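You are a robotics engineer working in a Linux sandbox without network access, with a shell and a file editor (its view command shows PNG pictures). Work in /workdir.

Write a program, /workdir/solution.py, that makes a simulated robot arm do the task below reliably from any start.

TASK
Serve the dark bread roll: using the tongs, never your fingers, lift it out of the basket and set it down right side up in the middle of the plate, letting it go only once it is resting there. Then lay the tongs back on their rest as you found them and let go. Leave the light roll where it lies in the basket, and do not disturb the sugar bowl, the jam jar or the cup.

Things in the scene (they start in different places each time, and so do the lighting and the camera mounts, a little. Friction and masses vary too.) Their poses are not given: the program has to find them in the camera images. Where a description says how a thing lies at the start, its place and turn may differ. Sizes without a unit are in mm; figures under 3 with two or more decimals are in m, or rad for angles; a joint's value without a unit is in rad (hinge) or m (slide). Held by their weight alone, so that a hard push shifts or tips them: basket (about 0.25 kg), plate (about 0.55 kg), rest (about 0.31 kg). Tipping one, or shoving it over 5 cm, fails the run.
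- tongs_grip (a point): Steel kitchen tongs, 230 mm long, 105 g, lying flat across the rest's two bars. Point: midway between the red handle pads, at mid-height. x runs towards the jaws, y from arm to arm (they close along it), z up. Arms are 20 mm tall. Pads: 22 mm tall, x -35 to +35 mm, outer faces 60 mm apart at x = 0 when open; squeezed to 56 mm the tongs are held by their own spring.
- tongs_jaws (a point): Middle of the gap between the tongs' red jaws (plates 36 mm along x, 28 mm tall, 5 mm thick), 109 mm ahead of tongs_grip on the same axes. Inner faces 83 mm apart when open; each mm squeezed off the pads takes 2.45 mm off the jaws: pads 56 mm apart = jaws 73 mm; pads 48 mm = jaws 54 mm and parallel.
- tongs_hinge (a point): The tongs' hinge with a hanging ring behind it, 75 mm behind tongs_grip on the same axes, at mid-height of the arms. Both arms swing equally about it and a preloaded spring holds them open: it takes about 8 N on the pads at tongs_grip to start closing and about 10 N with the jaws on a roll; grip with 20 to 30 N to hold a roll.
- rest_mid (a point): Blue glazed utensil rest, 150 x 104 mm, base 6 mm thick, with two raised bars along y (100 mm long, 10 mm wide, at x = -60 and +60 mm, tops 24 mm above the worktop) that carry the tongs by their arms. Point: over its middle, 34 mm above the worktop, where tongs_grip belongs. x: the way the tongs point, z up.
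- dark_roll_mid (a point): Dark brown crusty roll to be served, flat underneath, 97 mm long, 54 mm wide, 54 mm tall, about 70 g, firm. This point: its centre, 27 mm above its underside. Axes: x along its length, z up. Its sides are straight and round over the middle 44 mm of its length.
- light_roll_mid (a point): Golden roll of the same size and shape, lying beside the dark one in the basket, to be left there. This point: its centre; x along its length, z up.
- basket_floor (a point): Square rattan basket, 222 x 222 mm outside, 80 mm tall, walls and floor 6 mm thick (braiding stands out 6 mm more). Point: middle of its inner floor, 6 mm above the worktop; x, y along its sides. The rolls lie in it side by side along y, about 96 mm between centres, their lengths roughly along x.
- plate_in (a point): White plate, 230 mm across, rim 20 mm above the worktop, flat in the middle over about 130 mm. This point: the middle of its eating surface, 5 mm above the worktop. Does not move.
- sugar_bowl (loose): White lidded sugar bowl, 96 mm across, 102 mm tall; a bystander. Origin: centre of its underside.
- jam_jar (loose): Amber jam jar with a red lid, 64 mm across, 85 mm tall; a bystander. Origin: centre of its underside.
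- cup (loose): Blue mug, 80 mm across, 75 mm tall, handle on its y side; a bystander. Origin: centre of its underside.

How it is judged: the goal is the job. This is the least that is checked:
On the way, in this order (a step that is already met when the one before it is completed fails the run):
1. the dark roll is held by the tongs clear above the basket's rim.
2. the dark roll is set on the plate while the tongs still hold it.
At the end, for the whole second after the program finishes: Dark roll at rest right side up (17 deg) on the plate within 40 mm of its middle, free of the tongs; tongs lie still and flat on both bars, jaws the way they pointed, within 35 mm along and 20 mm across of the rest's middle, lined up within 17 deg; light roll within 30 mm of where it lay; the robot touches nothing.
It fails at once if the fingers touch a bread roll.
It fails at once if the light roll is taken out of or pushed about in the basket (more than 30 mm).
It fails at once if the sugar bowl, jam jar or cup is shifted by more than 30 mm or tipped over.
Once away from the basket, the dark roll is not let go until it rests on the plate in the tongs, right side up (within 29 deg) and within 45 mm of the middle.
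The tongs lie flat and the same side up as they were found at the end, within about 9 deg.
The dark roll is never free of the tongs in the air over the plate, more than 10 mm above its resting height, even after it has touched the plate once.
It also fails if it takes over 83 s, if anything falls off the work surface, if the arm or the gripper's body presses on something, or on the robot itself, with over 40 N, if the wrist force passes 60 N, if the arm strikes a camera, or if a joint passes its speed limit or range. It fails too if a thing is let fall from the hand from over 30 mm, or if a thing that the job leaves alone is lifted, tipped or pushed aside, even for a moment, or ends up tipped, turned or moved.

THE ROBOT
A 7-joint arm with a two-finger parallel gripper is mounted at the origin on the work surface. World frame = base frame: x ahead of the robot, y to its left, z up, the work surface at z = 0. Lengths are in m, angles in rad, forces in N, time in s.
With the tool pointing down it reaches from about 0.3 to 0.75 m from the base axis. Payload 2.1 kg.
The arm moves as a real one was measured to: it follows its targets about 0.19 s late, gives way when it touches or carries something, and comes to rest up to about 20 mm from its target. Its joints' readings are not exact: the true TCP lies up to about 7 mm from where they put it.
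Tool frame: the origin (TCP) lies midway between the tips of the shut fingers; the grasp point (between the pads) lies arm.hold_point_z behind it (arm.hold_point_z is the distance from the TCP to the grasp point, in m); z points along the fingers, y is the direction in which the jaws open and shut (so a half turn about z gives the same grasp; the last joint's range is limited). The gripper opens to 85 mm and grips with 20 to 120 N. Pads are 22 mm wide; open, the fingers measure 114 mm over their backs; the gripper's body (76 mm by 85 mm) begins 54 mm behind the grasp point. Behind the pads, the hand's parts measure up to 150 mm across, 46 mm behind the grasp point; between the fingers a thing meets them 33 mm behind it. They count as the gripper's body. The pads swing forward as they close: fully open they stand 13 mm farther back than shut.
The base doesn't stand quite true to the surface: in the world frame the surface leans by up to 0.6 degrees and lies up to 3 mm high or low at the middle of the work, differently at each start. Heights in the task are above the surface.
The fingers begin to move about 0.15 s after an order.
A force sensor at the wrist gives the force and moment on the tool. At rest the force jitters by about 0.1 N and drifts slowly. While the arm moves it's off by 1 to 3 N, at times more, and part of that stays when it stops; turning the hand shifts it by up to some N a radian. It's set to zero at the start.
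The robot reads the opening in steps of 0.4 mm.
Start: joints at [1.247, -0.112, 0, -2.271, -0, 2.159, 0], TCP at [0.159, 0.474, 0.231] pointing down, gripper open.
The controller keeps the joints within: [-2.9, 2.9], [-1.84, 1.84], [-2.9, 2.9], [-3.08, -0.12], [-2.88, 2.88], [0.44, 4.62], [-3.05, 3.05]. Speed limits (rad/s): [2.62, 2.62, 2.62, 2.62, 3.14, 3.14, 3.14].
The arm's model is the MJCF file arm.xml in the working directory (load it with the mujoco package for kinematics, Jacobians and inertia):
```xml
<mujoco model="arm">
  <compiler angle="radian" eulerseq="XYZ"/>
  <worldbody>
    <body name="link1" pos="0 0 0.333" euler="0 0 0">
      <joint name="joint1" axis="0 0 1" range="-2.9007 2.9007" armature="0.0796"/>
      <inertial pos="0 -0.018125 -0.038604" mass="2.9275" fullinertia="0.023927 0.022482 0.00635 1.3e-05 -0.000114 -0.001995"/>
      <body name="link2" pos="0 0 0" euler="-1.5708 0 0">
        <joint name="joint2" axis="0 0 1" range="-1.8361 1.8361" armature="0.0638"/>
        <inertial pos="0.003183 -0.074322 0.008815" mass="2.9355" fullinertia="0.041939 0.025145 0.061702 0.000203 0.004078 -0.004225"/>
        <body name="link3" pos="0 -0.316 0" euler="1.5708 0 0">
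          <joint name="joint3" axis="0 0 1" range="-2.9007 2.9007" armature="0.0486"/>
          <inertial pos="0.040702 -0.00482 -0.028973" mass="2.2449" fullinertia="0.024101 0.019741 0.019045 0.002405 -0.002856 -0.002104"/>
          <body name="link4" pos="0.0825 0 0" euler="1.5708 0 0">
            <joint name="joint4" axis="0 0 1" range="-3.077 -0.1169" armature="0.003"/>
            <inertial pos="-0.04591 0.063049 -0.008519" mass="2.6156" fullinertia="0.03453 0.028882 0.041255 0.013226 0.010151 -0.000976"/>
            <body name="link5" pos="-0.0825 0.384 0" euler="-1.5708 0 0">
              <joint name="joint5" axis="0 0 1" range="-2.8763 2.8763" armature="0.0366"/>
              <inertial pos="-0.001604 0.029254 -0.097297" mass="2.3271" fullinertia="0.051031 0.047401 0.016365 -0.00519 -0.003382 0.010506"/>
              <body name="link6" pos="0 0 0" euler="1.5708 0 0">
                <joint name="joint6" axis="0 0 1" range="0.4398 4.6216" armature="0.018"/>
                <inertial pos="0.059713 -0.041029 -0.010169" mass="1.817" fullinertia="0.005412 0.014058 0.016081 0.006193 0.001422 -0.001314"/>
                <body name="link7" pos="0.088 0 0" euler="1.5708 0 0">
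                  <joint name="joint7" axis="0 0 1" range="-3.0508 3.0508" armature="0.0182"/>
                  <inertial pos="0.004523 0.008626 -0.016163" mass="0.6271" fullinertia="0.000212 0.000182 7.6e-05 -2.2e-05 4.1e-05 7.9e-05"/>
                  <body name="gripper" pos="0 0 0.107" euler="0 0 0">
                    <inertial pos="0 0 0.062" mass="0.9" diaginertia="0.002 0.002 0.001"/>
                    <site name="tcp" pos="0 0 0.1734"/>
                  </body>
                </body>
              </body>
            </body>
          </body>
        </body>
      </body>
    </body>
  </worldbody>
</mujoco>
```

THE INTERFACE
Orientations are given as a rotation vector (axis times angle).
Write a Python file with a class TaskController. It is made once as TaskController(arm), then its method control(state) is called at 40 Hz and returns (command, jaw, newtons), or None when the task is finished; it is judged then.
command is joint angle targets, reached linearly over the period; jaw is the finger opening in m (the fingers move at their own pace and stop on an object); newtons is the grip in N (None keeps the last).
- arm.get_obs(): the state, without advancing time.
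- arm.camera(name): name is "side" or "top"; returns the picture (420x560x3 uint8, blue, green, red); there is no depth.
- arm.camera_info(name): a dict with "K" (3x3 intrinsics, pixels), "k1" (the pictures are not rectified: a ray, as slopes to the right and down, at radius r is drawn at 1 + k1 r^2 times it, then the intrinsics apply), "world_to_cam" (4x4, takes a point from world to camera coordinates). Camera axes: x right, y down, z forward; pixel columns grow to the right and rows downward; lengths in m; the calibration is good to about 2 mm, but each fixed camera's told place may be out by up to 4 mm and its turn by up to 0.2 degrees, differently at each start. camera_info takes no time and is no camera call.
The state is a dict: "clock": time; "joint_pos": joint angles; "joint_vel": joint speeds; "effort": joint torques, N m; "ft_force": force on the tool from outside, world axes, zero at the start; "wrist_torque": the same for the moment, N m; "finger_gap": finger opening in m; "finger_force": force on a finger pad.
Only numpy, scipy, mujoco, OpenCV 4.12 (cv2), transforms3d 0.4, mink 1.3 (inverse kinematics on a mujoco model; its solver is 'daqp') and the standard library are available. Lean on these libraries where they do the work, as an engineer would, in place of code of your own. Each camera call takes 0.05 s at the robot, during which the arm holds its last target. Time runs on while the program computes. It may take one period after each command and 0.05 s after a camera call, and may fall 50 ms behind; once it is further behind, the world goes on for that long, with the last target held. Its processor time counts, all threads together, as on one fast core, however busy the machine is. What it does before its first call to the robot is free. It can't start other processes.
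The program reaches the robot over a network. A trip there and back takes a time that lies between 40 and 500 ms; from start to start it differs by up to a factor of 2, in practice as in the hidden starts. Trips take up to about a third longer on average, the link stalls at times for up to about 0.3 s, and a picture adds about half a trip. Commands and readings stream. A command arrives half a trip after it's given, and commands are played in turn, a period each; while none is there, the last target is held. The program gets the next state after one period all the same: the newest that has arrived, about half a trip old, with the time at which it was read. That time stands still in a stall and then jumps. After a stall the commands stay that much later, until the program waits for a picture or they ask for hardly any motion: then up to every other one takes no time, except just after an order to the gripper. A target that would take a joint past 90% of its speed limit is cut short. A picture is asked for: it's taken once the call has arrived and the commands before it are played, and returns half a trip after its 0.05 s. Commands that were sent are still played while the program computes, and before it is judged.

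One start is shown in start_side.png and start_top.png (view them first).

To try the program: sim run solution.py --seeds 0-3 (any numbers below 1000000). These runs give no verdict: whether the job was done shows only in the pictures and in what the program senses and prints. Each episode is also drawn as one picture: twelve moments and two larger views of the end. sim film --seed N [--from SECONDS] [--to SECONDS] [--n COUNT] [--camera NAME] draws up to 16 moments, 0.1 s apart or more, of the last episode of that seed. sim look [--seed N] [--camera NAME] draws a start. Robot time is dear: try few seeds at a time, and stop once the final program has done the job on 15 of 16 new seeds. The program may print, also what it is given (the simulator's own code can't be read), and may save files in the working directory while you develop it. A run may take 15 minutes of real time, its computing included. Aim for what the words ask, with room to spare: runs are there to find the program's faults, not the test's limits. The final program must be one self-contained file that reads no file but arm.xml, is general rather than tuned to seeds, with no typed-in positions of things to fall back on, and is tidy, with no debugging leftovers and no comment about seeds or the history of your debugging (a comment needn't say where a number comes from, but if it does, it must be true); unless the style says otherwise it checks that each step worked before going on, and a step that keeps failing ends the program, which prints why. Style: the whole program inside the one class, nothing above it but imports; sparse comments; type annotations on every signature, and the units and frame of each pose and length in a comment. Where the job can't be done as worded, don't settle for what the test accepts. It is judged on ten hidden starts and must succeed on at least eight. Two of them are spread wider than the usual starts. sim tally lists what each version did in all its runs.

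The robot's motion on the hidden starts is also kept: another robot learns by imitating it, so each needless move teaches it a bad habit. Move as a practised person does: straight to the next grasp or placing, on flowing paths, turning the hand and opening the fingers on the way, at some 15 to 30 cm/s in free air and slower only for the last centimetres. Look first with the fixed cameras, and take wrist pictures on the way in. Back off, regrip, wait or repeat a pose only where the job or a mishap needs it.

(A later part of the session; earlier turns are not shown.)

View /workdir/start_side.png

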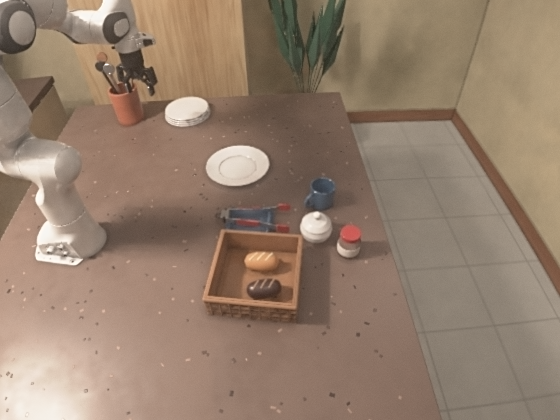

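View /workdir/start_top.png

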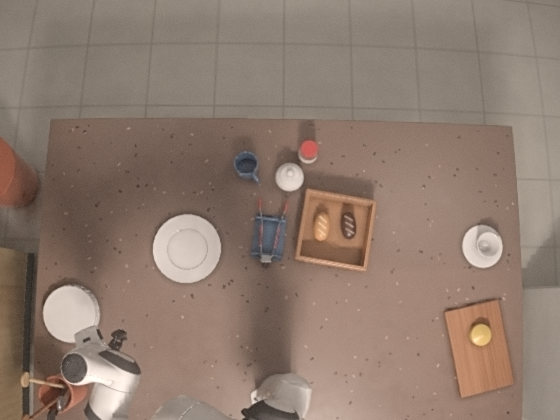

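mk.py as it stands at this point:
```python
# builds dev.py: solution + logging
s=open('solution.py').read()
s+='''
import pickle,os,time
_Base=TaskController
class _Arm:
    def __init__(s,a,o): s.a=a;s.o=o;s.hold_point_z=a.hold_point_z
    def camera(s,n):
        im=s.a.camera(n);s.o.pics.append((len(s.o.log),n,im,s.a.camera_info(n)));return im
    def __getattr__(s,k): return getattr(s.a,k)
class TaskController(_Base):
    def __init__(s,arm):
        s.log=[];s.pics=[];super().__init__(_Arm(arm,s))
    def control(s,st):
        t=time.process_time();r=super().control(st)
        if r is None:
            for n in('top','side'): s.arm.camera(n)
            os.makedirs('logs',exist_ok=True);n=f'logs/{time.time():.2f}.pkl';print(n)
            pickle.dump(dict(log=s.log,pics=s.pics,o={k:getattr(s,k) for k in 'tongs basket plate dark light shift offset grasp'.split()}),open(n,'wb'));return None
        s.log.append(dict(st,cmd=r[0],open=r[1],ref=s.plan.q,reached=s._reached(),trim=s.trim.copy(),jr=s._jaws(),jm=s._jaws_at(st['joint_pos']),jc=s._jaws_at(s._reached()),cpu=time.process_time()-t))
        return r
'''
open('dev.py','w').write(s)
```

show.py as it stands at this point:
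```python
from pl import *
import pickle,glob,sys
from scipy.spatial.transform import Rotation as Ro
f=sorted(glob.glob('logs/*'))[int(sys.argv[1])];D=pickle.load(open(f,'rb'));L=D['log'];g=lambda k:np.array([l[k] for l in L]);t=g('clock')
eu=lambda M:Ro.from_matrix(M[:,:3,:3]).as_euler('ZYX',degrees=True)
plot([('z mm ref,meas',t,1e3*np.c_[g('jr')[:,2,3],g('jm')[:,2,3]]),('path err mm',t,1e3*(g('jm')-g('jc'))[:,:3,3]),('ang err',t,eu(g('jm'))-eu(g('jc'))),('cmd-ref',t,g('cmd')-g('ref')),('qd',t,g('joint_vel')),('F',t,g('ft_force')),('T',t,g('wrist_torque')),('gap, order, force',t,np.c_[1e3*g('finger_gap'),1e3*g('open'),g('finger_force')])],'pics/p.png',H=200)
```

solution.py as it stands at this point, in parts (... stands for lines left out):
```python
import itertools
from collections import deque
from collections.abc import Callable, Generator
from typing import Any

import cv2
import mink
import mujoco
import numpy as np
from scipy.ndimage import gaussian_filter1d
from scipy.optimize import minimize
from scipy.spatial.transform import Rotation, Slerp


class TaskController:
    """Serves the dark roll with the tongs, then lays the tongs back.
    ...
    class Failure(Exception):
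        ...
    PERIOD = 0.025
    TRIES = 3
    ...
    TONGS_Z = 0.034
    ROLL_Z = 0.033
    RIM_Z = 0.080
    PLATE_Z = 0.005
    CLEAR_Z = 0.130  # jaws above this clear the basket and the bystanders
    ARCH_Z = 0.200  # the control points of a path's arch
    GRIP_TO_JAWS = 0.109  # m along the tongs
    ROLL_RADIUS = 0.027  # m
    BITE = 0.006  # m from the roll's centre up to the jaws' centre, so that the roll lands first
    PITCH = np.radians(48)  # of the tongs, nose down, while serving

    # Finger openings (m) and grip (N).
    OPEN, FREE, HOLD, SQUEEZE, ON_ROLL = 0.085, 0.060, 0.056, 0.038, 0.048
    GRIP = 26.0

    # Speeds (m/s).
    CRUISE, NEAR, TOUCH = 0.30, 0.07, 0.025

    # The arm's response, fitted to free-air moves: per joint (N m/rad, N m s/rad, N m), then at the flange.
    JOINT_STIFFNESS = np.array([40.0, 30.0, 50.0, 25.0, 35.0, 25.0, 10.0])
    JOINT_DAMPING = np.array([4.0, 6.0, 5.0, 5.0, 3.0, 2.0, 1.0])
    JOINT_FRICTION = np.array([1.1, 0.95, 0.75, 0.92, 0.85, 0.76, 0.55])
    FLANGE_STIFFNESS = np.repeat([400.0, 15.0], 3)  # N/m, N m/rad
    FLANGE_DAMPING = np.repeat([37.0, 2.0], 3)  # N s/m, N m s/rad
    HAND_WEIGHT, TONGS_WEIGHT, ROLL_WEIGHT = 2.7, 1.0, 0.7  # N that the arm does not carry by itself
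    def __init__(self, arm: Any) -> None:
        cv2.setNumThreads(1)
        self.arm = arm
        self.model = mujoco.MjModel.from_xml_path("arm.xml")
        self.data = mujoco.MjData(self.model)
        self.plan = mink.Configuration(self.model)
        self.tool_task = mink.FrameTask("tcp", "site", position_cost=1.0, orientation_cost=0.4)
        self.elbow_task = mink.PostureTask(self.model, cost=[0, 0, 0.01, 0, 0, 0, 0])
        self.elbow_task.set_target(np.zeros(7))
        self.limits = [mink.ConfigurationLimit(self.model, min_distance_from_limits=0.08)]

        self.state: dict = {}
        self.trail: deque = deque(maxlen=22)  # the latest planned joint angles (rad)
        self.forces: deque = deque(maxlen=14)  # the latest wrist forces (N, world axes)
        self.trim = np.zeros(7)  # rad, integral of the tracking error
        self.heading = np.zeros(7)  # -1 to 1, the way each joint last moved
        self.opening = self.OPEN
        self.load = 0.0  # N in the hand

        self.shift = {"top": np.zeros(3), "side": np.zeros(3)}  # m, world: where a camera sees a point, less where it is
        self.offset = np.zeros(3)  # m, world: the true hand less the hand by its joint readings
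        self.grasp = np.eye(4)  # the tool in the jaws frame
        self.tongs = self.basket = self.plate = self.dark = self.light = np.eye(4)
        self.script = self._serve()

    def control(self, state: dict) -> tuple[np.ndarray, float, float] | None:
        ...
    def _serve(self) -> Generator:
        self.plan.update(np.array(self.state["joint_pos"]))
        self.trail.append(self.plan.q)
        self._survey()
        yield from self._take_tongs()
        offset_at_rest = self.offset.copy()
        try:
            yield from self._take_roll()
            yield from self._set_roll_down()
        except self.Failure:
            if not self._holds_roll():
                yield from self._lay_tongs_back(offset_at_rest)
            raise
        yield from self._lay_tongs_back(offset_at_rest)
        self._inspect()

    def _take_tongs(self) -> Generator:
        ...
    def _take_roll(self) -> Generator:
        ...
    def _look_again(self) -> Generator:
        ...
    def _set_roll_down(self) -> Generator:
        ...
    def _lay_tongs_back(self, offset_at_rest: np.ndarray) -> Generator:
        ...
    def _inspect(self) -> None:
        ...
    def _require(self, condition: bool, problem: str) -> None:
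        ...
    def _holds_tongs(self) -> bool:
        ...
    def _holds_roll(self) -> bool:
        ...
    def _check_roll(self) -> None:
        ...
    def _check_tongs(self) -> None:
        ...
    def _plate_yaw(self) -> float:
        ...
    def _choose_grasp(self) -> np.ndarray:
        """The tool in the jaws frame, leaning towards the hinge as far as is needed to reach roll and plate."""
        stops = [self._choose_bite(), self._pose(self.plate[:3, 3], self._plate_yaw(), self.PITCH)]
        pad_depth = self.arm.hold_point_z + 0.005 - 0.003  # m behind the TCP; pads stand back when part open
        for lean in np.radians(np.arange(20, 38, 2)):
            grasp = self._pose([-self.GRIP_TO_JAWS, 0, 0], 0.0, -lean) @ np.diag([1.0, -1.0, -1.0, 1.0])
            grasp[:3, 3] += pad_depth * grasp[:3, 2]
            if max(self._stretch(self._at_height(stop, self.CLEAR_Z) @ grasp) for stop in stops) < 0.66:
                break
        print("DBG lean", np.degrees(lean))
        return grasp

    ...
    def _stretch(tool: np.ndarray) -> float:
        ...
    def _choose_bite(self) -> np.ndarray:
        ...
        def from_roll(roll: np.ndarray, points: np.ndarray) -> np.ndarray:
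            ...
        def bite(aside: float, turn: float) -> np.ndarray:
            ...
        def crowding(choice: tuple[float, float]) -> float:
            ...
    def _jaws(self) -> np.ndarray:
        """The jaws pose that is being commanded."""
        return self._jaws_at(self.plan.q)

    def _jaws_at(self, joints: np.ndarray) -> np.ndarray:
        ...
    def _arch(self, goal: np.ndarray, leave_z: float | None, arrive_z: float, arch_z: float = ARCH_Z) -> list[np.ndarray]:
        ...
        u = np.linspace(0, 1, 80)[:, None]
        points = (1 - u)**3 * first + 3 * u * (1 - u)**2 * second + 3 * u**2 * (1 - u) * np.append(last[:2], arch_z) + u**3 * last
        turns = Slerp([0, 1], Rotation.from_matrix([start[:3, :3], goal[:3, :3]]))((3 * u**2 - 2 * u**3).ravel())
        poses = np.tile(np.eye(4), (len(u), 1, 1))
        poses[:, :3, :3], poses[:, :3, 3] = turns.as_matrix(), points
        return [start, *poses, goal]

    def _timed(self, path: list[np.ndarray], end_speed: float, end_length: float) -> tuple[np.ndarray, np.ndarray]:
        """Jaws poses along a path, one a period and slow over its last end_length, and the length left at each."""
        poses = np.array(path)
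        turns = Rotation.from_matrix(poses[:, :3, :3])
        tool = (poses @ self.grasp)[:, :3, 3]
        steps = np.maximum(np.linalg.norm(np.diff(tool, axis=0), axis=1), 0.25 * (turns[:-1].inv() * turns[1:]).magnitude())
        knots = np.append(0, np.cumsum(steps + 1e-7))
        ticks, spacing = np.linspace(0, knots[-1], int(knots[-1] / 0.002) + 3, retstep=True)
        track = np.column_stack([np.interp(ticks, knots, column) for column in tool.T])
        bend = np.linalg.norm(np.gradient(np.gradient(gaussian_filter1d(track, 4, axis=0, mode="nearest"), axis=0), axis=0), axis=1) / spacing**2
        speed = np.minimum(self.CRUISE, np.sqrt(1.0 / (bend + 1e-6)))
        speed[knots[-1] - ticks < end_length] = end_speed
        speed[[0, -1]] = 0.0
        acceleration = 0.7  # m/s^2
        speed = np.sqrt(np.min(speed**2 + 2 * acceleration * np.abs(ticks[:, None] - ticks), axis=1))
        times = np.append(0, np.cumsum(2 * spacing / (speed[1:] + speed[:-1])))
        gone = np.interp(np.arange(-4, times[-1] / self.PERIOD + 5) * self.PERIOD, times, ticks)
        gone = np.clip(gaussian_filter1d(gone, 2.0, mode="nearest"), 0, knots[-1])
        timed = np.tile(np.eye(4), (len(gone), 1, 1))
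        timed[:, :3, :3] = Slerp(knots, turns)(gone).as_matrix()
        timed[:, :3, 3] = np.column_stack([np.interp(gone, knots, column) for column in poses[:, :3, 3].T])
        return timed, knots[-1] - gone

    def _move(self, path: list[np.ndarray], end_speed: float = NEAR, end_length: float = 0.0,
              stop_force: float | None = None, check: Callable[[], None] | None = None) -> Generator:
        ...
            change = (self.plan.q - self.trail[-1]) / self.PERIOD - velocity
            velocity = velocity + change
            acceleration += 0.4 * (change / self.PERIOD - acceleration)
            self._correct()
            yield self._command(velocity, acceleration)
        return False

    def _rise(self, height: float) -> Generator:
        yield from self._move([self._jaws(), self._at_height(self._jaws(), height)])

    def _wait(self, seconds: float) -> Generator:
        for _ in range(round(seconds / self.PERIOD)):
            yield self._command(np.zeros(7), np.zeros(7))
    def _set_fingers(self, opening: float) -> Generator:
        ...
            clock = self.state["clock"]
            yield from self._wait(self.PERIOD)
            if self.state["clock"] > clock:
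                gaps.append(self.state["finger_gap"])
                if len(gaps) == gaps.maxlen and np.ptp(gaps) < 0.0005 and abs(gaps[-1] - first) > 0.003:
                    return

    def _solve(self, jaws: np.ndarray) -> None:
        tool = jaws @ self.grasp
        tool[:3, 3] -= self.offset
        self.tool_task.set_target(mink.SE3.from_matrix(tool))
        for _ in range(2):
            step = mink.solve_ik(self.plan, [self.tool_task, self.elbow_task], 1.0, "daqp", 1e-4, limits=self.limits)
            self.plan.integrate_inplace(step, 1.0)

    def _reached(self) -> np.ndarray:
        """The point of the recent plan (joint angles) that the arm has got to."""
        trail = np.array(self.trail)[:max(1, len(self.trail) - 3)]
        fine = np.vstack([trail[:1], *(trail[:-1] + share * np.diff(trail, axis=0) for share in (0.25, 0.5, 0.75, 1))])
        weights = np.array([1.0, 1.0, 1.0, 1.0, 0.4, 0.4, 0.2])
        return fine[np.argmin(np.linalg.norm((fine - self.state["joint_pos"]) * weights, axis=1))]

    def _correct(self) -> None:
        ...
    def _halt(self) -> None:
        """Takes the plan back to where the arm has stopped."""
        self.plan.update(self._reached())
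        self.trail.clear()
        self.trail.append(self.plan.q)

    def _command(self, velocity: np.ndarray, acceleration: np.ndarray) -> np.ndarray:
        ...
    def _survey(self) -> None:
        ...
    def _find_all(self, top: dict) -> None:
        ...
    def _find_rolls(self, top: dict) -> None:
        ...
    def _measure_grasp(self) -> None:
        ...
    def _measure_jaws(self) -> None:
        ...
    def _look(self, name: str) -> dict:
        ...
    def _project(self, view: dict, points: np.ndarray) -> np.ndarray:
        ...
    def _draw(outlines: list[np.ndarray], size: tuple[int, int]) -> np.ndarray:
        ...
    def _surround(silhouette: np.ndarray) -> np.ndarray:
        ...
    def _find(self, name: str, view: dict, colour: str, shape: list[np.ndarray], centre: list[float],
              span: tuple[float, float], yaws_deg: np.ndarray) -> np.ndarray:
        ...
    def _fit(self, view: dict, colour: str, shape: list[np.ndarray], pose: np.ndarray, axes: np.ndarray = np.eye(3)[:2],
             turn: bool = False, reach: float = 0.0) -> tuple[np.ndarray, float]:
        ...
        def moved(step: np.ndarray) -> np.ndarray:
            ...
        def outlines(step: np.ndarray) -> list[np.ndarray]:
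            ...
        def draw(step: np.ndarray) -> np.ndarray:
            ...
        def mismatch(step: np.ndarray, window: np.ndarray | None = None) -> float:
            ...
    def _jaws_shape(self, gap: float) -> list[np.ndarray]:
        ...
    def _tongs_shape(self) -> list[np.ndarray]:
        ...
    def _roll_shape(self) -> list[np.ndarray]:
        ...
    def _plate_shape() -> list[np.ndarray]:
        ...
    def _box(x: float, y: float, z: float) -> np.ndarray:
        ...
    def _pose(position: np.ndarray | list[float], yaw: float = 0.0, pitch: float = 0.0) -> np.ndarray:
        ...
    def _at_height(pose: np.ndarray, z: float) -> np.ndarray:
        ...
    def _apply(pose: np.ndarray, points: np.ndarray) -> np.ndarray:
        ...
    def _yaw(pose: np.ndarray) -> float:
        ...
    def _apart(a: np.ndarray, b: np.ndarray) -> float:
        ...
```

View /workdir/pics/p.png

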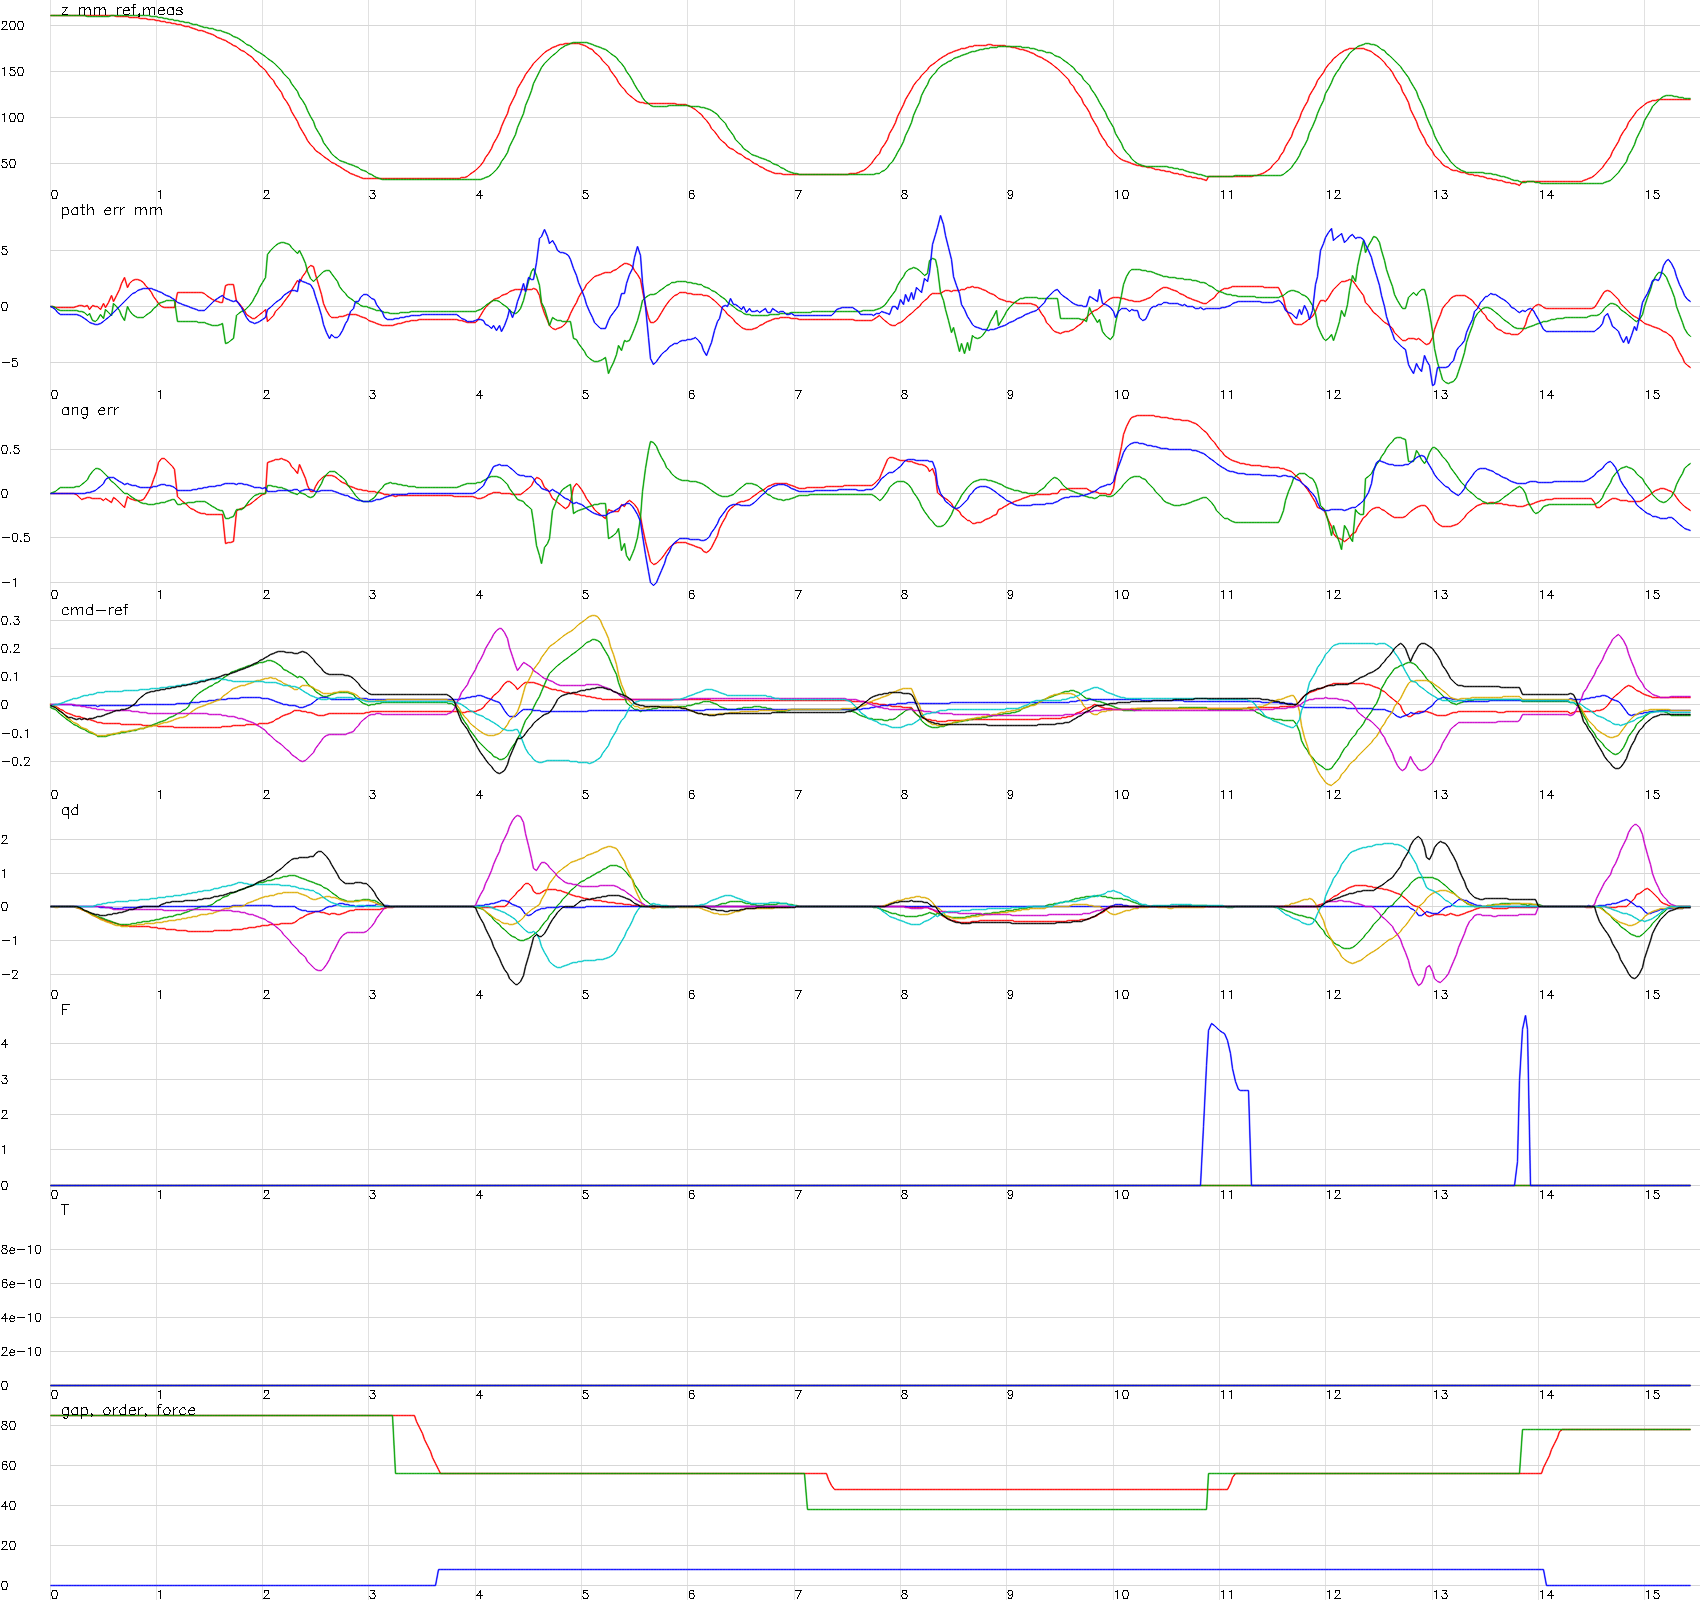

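```bash
cd /workdir; python - <<'E'
s=open('solution.py').read()
a=s.index('    def _timed(');b=s.index('    def _rise(')
s=s[:a]+'''    def _solve(self, path: list[np.ndarray]) -> tuple[np.ndarray, CubicSpline]:
        """Joint angles along a path of jaws poses, as a function of the length travelled, and that function's knots."""
        tools = np.array(path) @ self.grasp
        tools[:, :3, 3] -= self.offset
        turns = Rotation.from_matrix(tools[:, :3, :3])
        steps = np.maximum(np.linalg.norm(np.diff(tools[:, :3, 3], axis=0), axis=1),
                           0.2 * (turns[:-1].inv() * turns[1:]).magnitude())
        gone = np.append(0, np.cumsum(steps + 1e-6))
        knots = np.linspace(0, gone[-1], int(gone[-1] / 0.012) + 3)
        points = np.column_stack([np.interp(knots, gone, column) for column in tools[:, :3, 3].T])
        solver = mink.Configuration(self.model, self.joints)
        joints = [self.joints]
        for point, turn in zip(points[1:], Slerp(gone, turns)(knots[1:]).as_matrix()):
            self.tool_task.set_target(mink.SE3.from_rotation_and_translation(mink.SO3.from_matrix(turn), point))
            for _ in range(2):
                solver.integrate_inplace(mink.solve_ik(solver, self.tasks, 1.0, "daqp", 3e-4, limits=self.limits), 1.0)
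            self._require(np.linalg.norm(self.tool_task.compute_error(solver)[:3]) < 0.01, "a place is out of reach")
            joints.append(solver.q)
        return knots, CubicSpline(knots, joints)

    def _timed(self, path: list[np.ndarray], end_speed: float, end_length: float) -> tuple[np.ndarray, np.ndarray]:
        """Joint angles along a path, one row a period and slow over its last end_length, and the length left at each."""
        knots, joints = self._solve(path)
        length = knots[-1]
        ticks, spacing = np.linspace(0, length, int(length / 0.002) + 3, retstep=True)
        rate = np.abs(joints(ticks, 1)).max(1)
        bend = np.abs(gaussian_filter1d(joints(ticks, 2), 6, axis=0)).max(1)
        speed = np.minimum.reduce([np.full(len(ticks), self.CRUISE), self.JOINT_SPEED / (rate + 1e-6),
                                   np.sqrt(self.JOINT_ACCELERATION / (bend + 1e-6))])
        speed[length - ticks < end_length] = end_speed
        speed[[0, -1]] = 0.0
        speed = np.sqrt(np.min(speed**2 + 2 * self.ACCELERATION * np.abs(ticks[:, None] - ticks), axis=1))
        times = np.append(0, np.cumsum(2 * spacing / (speed[1:] + speed[:-1])))
        gone = np.interp(np.arange(-5, times[-1] / self.PERIOD + 6) * self.PERIOD, times, ticks)
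        return gaussian_filter1d(joints(gone), 2.0, axis=0, mode="nearest"), length - gone

    def _move(self, path: list[np.ndarray], end_speed: float = NEAR, end_length: float = 0.0,
              stop_force: float | None = None, check: Callable[[], None] | None = None) -> Generator:
        """Follows a path of jaws poses. Returns whether it stopped near the end on an upward push of stop_force."""
        joints, left = self._timed(path, end_speed, end_length)
        velocities = np.gradient(joints, self.PERIOD, axis=0)
        accelerations = gaussian_filter1d(np.gradient(velocities, self.PERIOD, axis=0), 1.5, axis=0)
        before = None
        for target, velocity, acceleration, to_go in zip(joints, velocities, accelerations, left):
            if check:
                check()
            forces = np.array(self.forces)
            self._require(np.linalg.norm(forces[-3:].mean(0)) < 25.0, "the hand ran into something")
            if stop_force and to_go <= end_length:
                if before is None:
                    before = np.median(forces[:, 2])
                    self.torque_before = np.array(self.state["wrist_torque"])
                if forces[-3:, 2].mean() - before > stop_force:
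                    self._halt()
                    return True
            self.joints = target
            self._correct()
            yield self._command(velocity, acceleration)
        return False

'''+s[b:]
a=s.index('    def _solve(self, jaws');b=s.index('    def _reached(')
s=s[:a]+s[b:]
s=s.replace("        self.plan = mink.Configuration(self.model)\n","")
s=s.replace('''        self.elbow_task = mink.PostureTask(self.model, cost=[0, 0, 0.01, 0, 0, 0, 0])
        self.elbow_task.set_target(np.zeros(7))
''','''        untwisted = mink.PostureTask(self.model, cost=[0, 0, 0.01, 0, 0.012, 0, 0])
        untwisted.set_target(np.zeros(7))
        self.tasks = [self.tool_task, untwisted]
''')
s=s.replace('self.plan.update(np.array(self.state["joint_pos"]))','self.joints = np.array(self.state["joint_pos"])').replace("self.plan.update(self._reached())","self.joints = self._reached()").replace("self.plan.q","self.joints")
s=s.replace("        self.trail: deque","        self.joints = np.zeros(7)  # rad, as planned for this period\n        self.trail: deque")
s=s.replace("from scipy.ndimage","from scipy.interpolate import CubicSpline\nfrom scipy.ndimage")
s=s.replace('''    # Speeds (m/s).
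    CRUISE, NEAR, TOUCH = 0.30, 0.07, 0.025
''','''    CRUISE, NEAR, TOUCH = 0.28, 0.06, 0.025  # m/s
    ACCELERATION = 0.6  # m/s^2
    JOINT_SPEED, JOINT_ACCELERATION = 1.2, 4.0  # rad/s, rad/s^2
''').replace("np.arange(20, 38, 2)","np.arange(12, 38, 2)")
open('solution.py','w').write(s)
E
sed -i 's/s.plan.q/s.joints/' mk.py
python mk.py; OMP_NUM_THREADS=1 python off.py '[*range(24),6]'; python show.py -1
```

View /workdir/pics/p.png

```text
0 17.9 ['DBG lean 12.000000000000002', 'The roll is served and the ton'] q4 -2.68 -1.34 q6 1.38 2.92 v [0.7 1.1 0.3 1.6 0.4 1.3 1.2] cpu [0.421 0.018 0.017 0.   ] bite -2 -3
1 18.55 ['DBG lean 12.000000000000002', 'The roll is served and the ton'] q4 -2.76 -1.36 q6 1.46 3.09 v [0.9 1.3 0.8 1.9 0.9 1.2 1.2] cpu [0.43  0.02  0.018 0.   ] bite 0 0
2 17.15 ['DBG lean 22.0', 'The roll is served and the ton'] q4 -2.74 -1.34 q6 1.5 3.27 v [0.8 1.2 0.7 1.6 1.4 1.4 1.6] cpu [0.426 0.019 0.018 0.001] bite 2 0
3 17.0 ['DBG lean 14.0', 'The roll is served and the ton'] q4 -2.77 -1.36 q6 1.41 3.13 v [1.2 1.3 1.1 1.6 1.4 1.3 1.7] cpu [0.413 0.016 0.015 0.   ] bite 0 0
4 19.225 ['DBG lean 26.0', 'The roll is served and the ton'] q4 -2.79 -1.38 q6 1.6 3.36 v [1.4 1.2 1.3 1.6 1.7 1.4 1.7] cpu [0.423 0.023 0.022 0.001] bite 0 0
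5 17.55 ['DBG lean 12.000000000000002', 'The roll is served and the ton'] q4 -2.64 -1.39 q6 1.38 2.95 v [0.7 1.2 0.3 1.6 0.4 1.5 1. ] cpu [0.379 0.02  0.017 0.   ] bite 0 0
6 22.725 ['DBG lean 29.999999999999996', 'The roll is served and the ton'] q4 -2.86 -1.34 q6 1.62 3.81 v [1.3 2.9 1.3 2.1 1.2 1.7 2.2] cpu [0.382 0.018 0.015 0.   ] bite 2 3
7 17.025 ['DBG lean 16.0', 'The roll is served and the ton'] q4 -2.69 -1.38 q6 1.47 3.12 v [1.2 1.2 1.1 1.6 1.4 1.3 1.9] cpu [0.388 0.015 0.014 0.   ] bite 2 3
8 19.25 ['DBG lean 20.0', 'The roll is served and the ton'] q4 -2.85 -1.3 q6 1.49 3.31 v [1.4 1.2 1.4 1.9 1.6 1.3 1.8] cpu [0.413 0.017 0.017 0.001] bite 0 0
9 19.35 ['DBG lean 28.0', 'The roll is served and the ton'] q4 -2.8 -1.35 q6 1.59 3.49 v [1.5 1.4 1.3 2.1 2.2 1.5 2.2] cpu [0.475 0.022 0.02  0.   ] bite 0 0
10 18.0 ['DBG lean 24.000000000000004', 'The roll is served and the ton'] q4 -2.83 -1.34 q6 1.55 3.33 v [1.3 1.2 1.  1.6 1.7 1.3 1.9] cpu [0.448 0.022 0.016 0.   ] bite 0 0
11 17.875 ['DBG lean 12.000000000000002', 'The roll is served and the ton'] q4 -2.72 -1.74 q6 1.49 3.04 v [0.8 1.2 0.8 1.6 1.1 1.3 1.5] cpu [0.444 0.023 0.017 0.   ] bite 0 0
12 17.125 ['DBG lean 14.0', 'The roll is served and the ton'] q4 -2.69 -1.34 q6 1.4 3.07 v [0.8 1.2 0.3 1.6 0.5 1.4 1.1] cpu [0.388 0.016 0.015 0.   ] bite 0 0
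13 17.975 ['DBG lean 26.0', 'The roll is served and the ton'] q4 -2.64 -1.38 q6 1.61 3.31 v [1.3 1.1 1.2 1.5 1.6 1.2 1.7] cpu [0.388 0.017 0.015 0.   ] bite 0 9
14 16.975 ['DBG lean 12.000000000000002', 'The roll is served and the ton'] q4 -2.53 -1.53 q6 1.43 2.94 v [0.8 1.1 0.5 1.3 0.8 1.3 1.3] cpu [0.415 0.027 0.016 0.   ] bite -2 0
15 17.575 ['DBG lean 29.999999999999996', 'The roll is served and the ton'] q4 -2.8 -1.39 q6 1.65 3.52 v [1.3 1.2 1.  1.6 1.6 1.4 1.2] cpu [0.392 0.016 0.015 0.   ] bite 0 -6
16 17.325 ['DBG lean 12.000000000000002', 'The roll is served and the ton'] q4 -2.74 -1.48 q6 1.43 3.11 v [0.7 1.2 0.4 1.6 0.5 1.4 1. ] cpu [0.431 0.018 0.015 0.   ] bite 0 0
17 17.175 ['DBG lean 12.000000000000002', 'The roll is served and the ton'] q4 -2.69 -1.88 q6 1.48 2.99 v [0.7 0.9 0.3 1.  0.4 1.4 0.9] cpu [0.41  0.016 0.015 0.   ] bite 0 0
18 16.9 ['DBG lean 12.000000000000002', 'The roll is served and the ton'] q4 -2.71 -1.62 q6 1.44 3.02 v [0.7 1.1 0.4 1.4 0.8 1.4 1.2] cpu [0.41  0.022 0.016 0.   ] bite 0 0
19 17.45 ['DBG lean 12.000000000000002', 'The roll is served and the ton'] q4 -2.69 -1.65 q6 1.43 3.0 v [0.7 1.1 0.5 1.5 1.  1.3 1.4] cpu [0.416 0.02  0.019 0.   ] bite 0 0
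20 19.25 ['DBG lean 24.000000000000004', 'The roll is served and the ton'] q4 -2.85 -1.34 q6 1.52 3.46 v [1.5 1.2 1.4 1.8 2.7 1.3 3.1] cpu [0.42  0.017 0.016 0.   ] bite 0 3
21 18.6 ['DBG lean 20.0', 'The roll is served and the ton'] q4 -2.61 -1.35 q6 1.5 3.15 v [0.8 1.2 0.8 1.8 1.3 1.4 1.3] cpu [0.398 0.019 0.017 0.   ] bite -2 -3
22 17.55 ['DBG lean 18.0', 'The roll is served and the ton'] q4 -2.65 -1.37 q6 1.44 3.16 v [1.  1.2 1.  1.5 1.4 1.3 1.9] cpu [0.39  0.016 0.015 0.   ] bite 0 0
23 16.7 ['DBG lean 12.000000000000002', 'The roll is served and the ton'] q4 -2.71 -1.29 q6 1.32 3.04 v [0.9 1.2 0.8 1.5 1.2 1.3 1.3] cpu [0.382 0.015 0.013 0.   ] bite 0 0
6 22.725 ['DBG lean 29.999999999999996', 'The roll is served and the ton'] q4 -2.86 -1.34 q6 1.62 3.81 v [1.3 2.9 1.3 2.1 1.2 1.7 2.2] cpu [0.381 0.017 0.014 0.   ] bite 2 3
```

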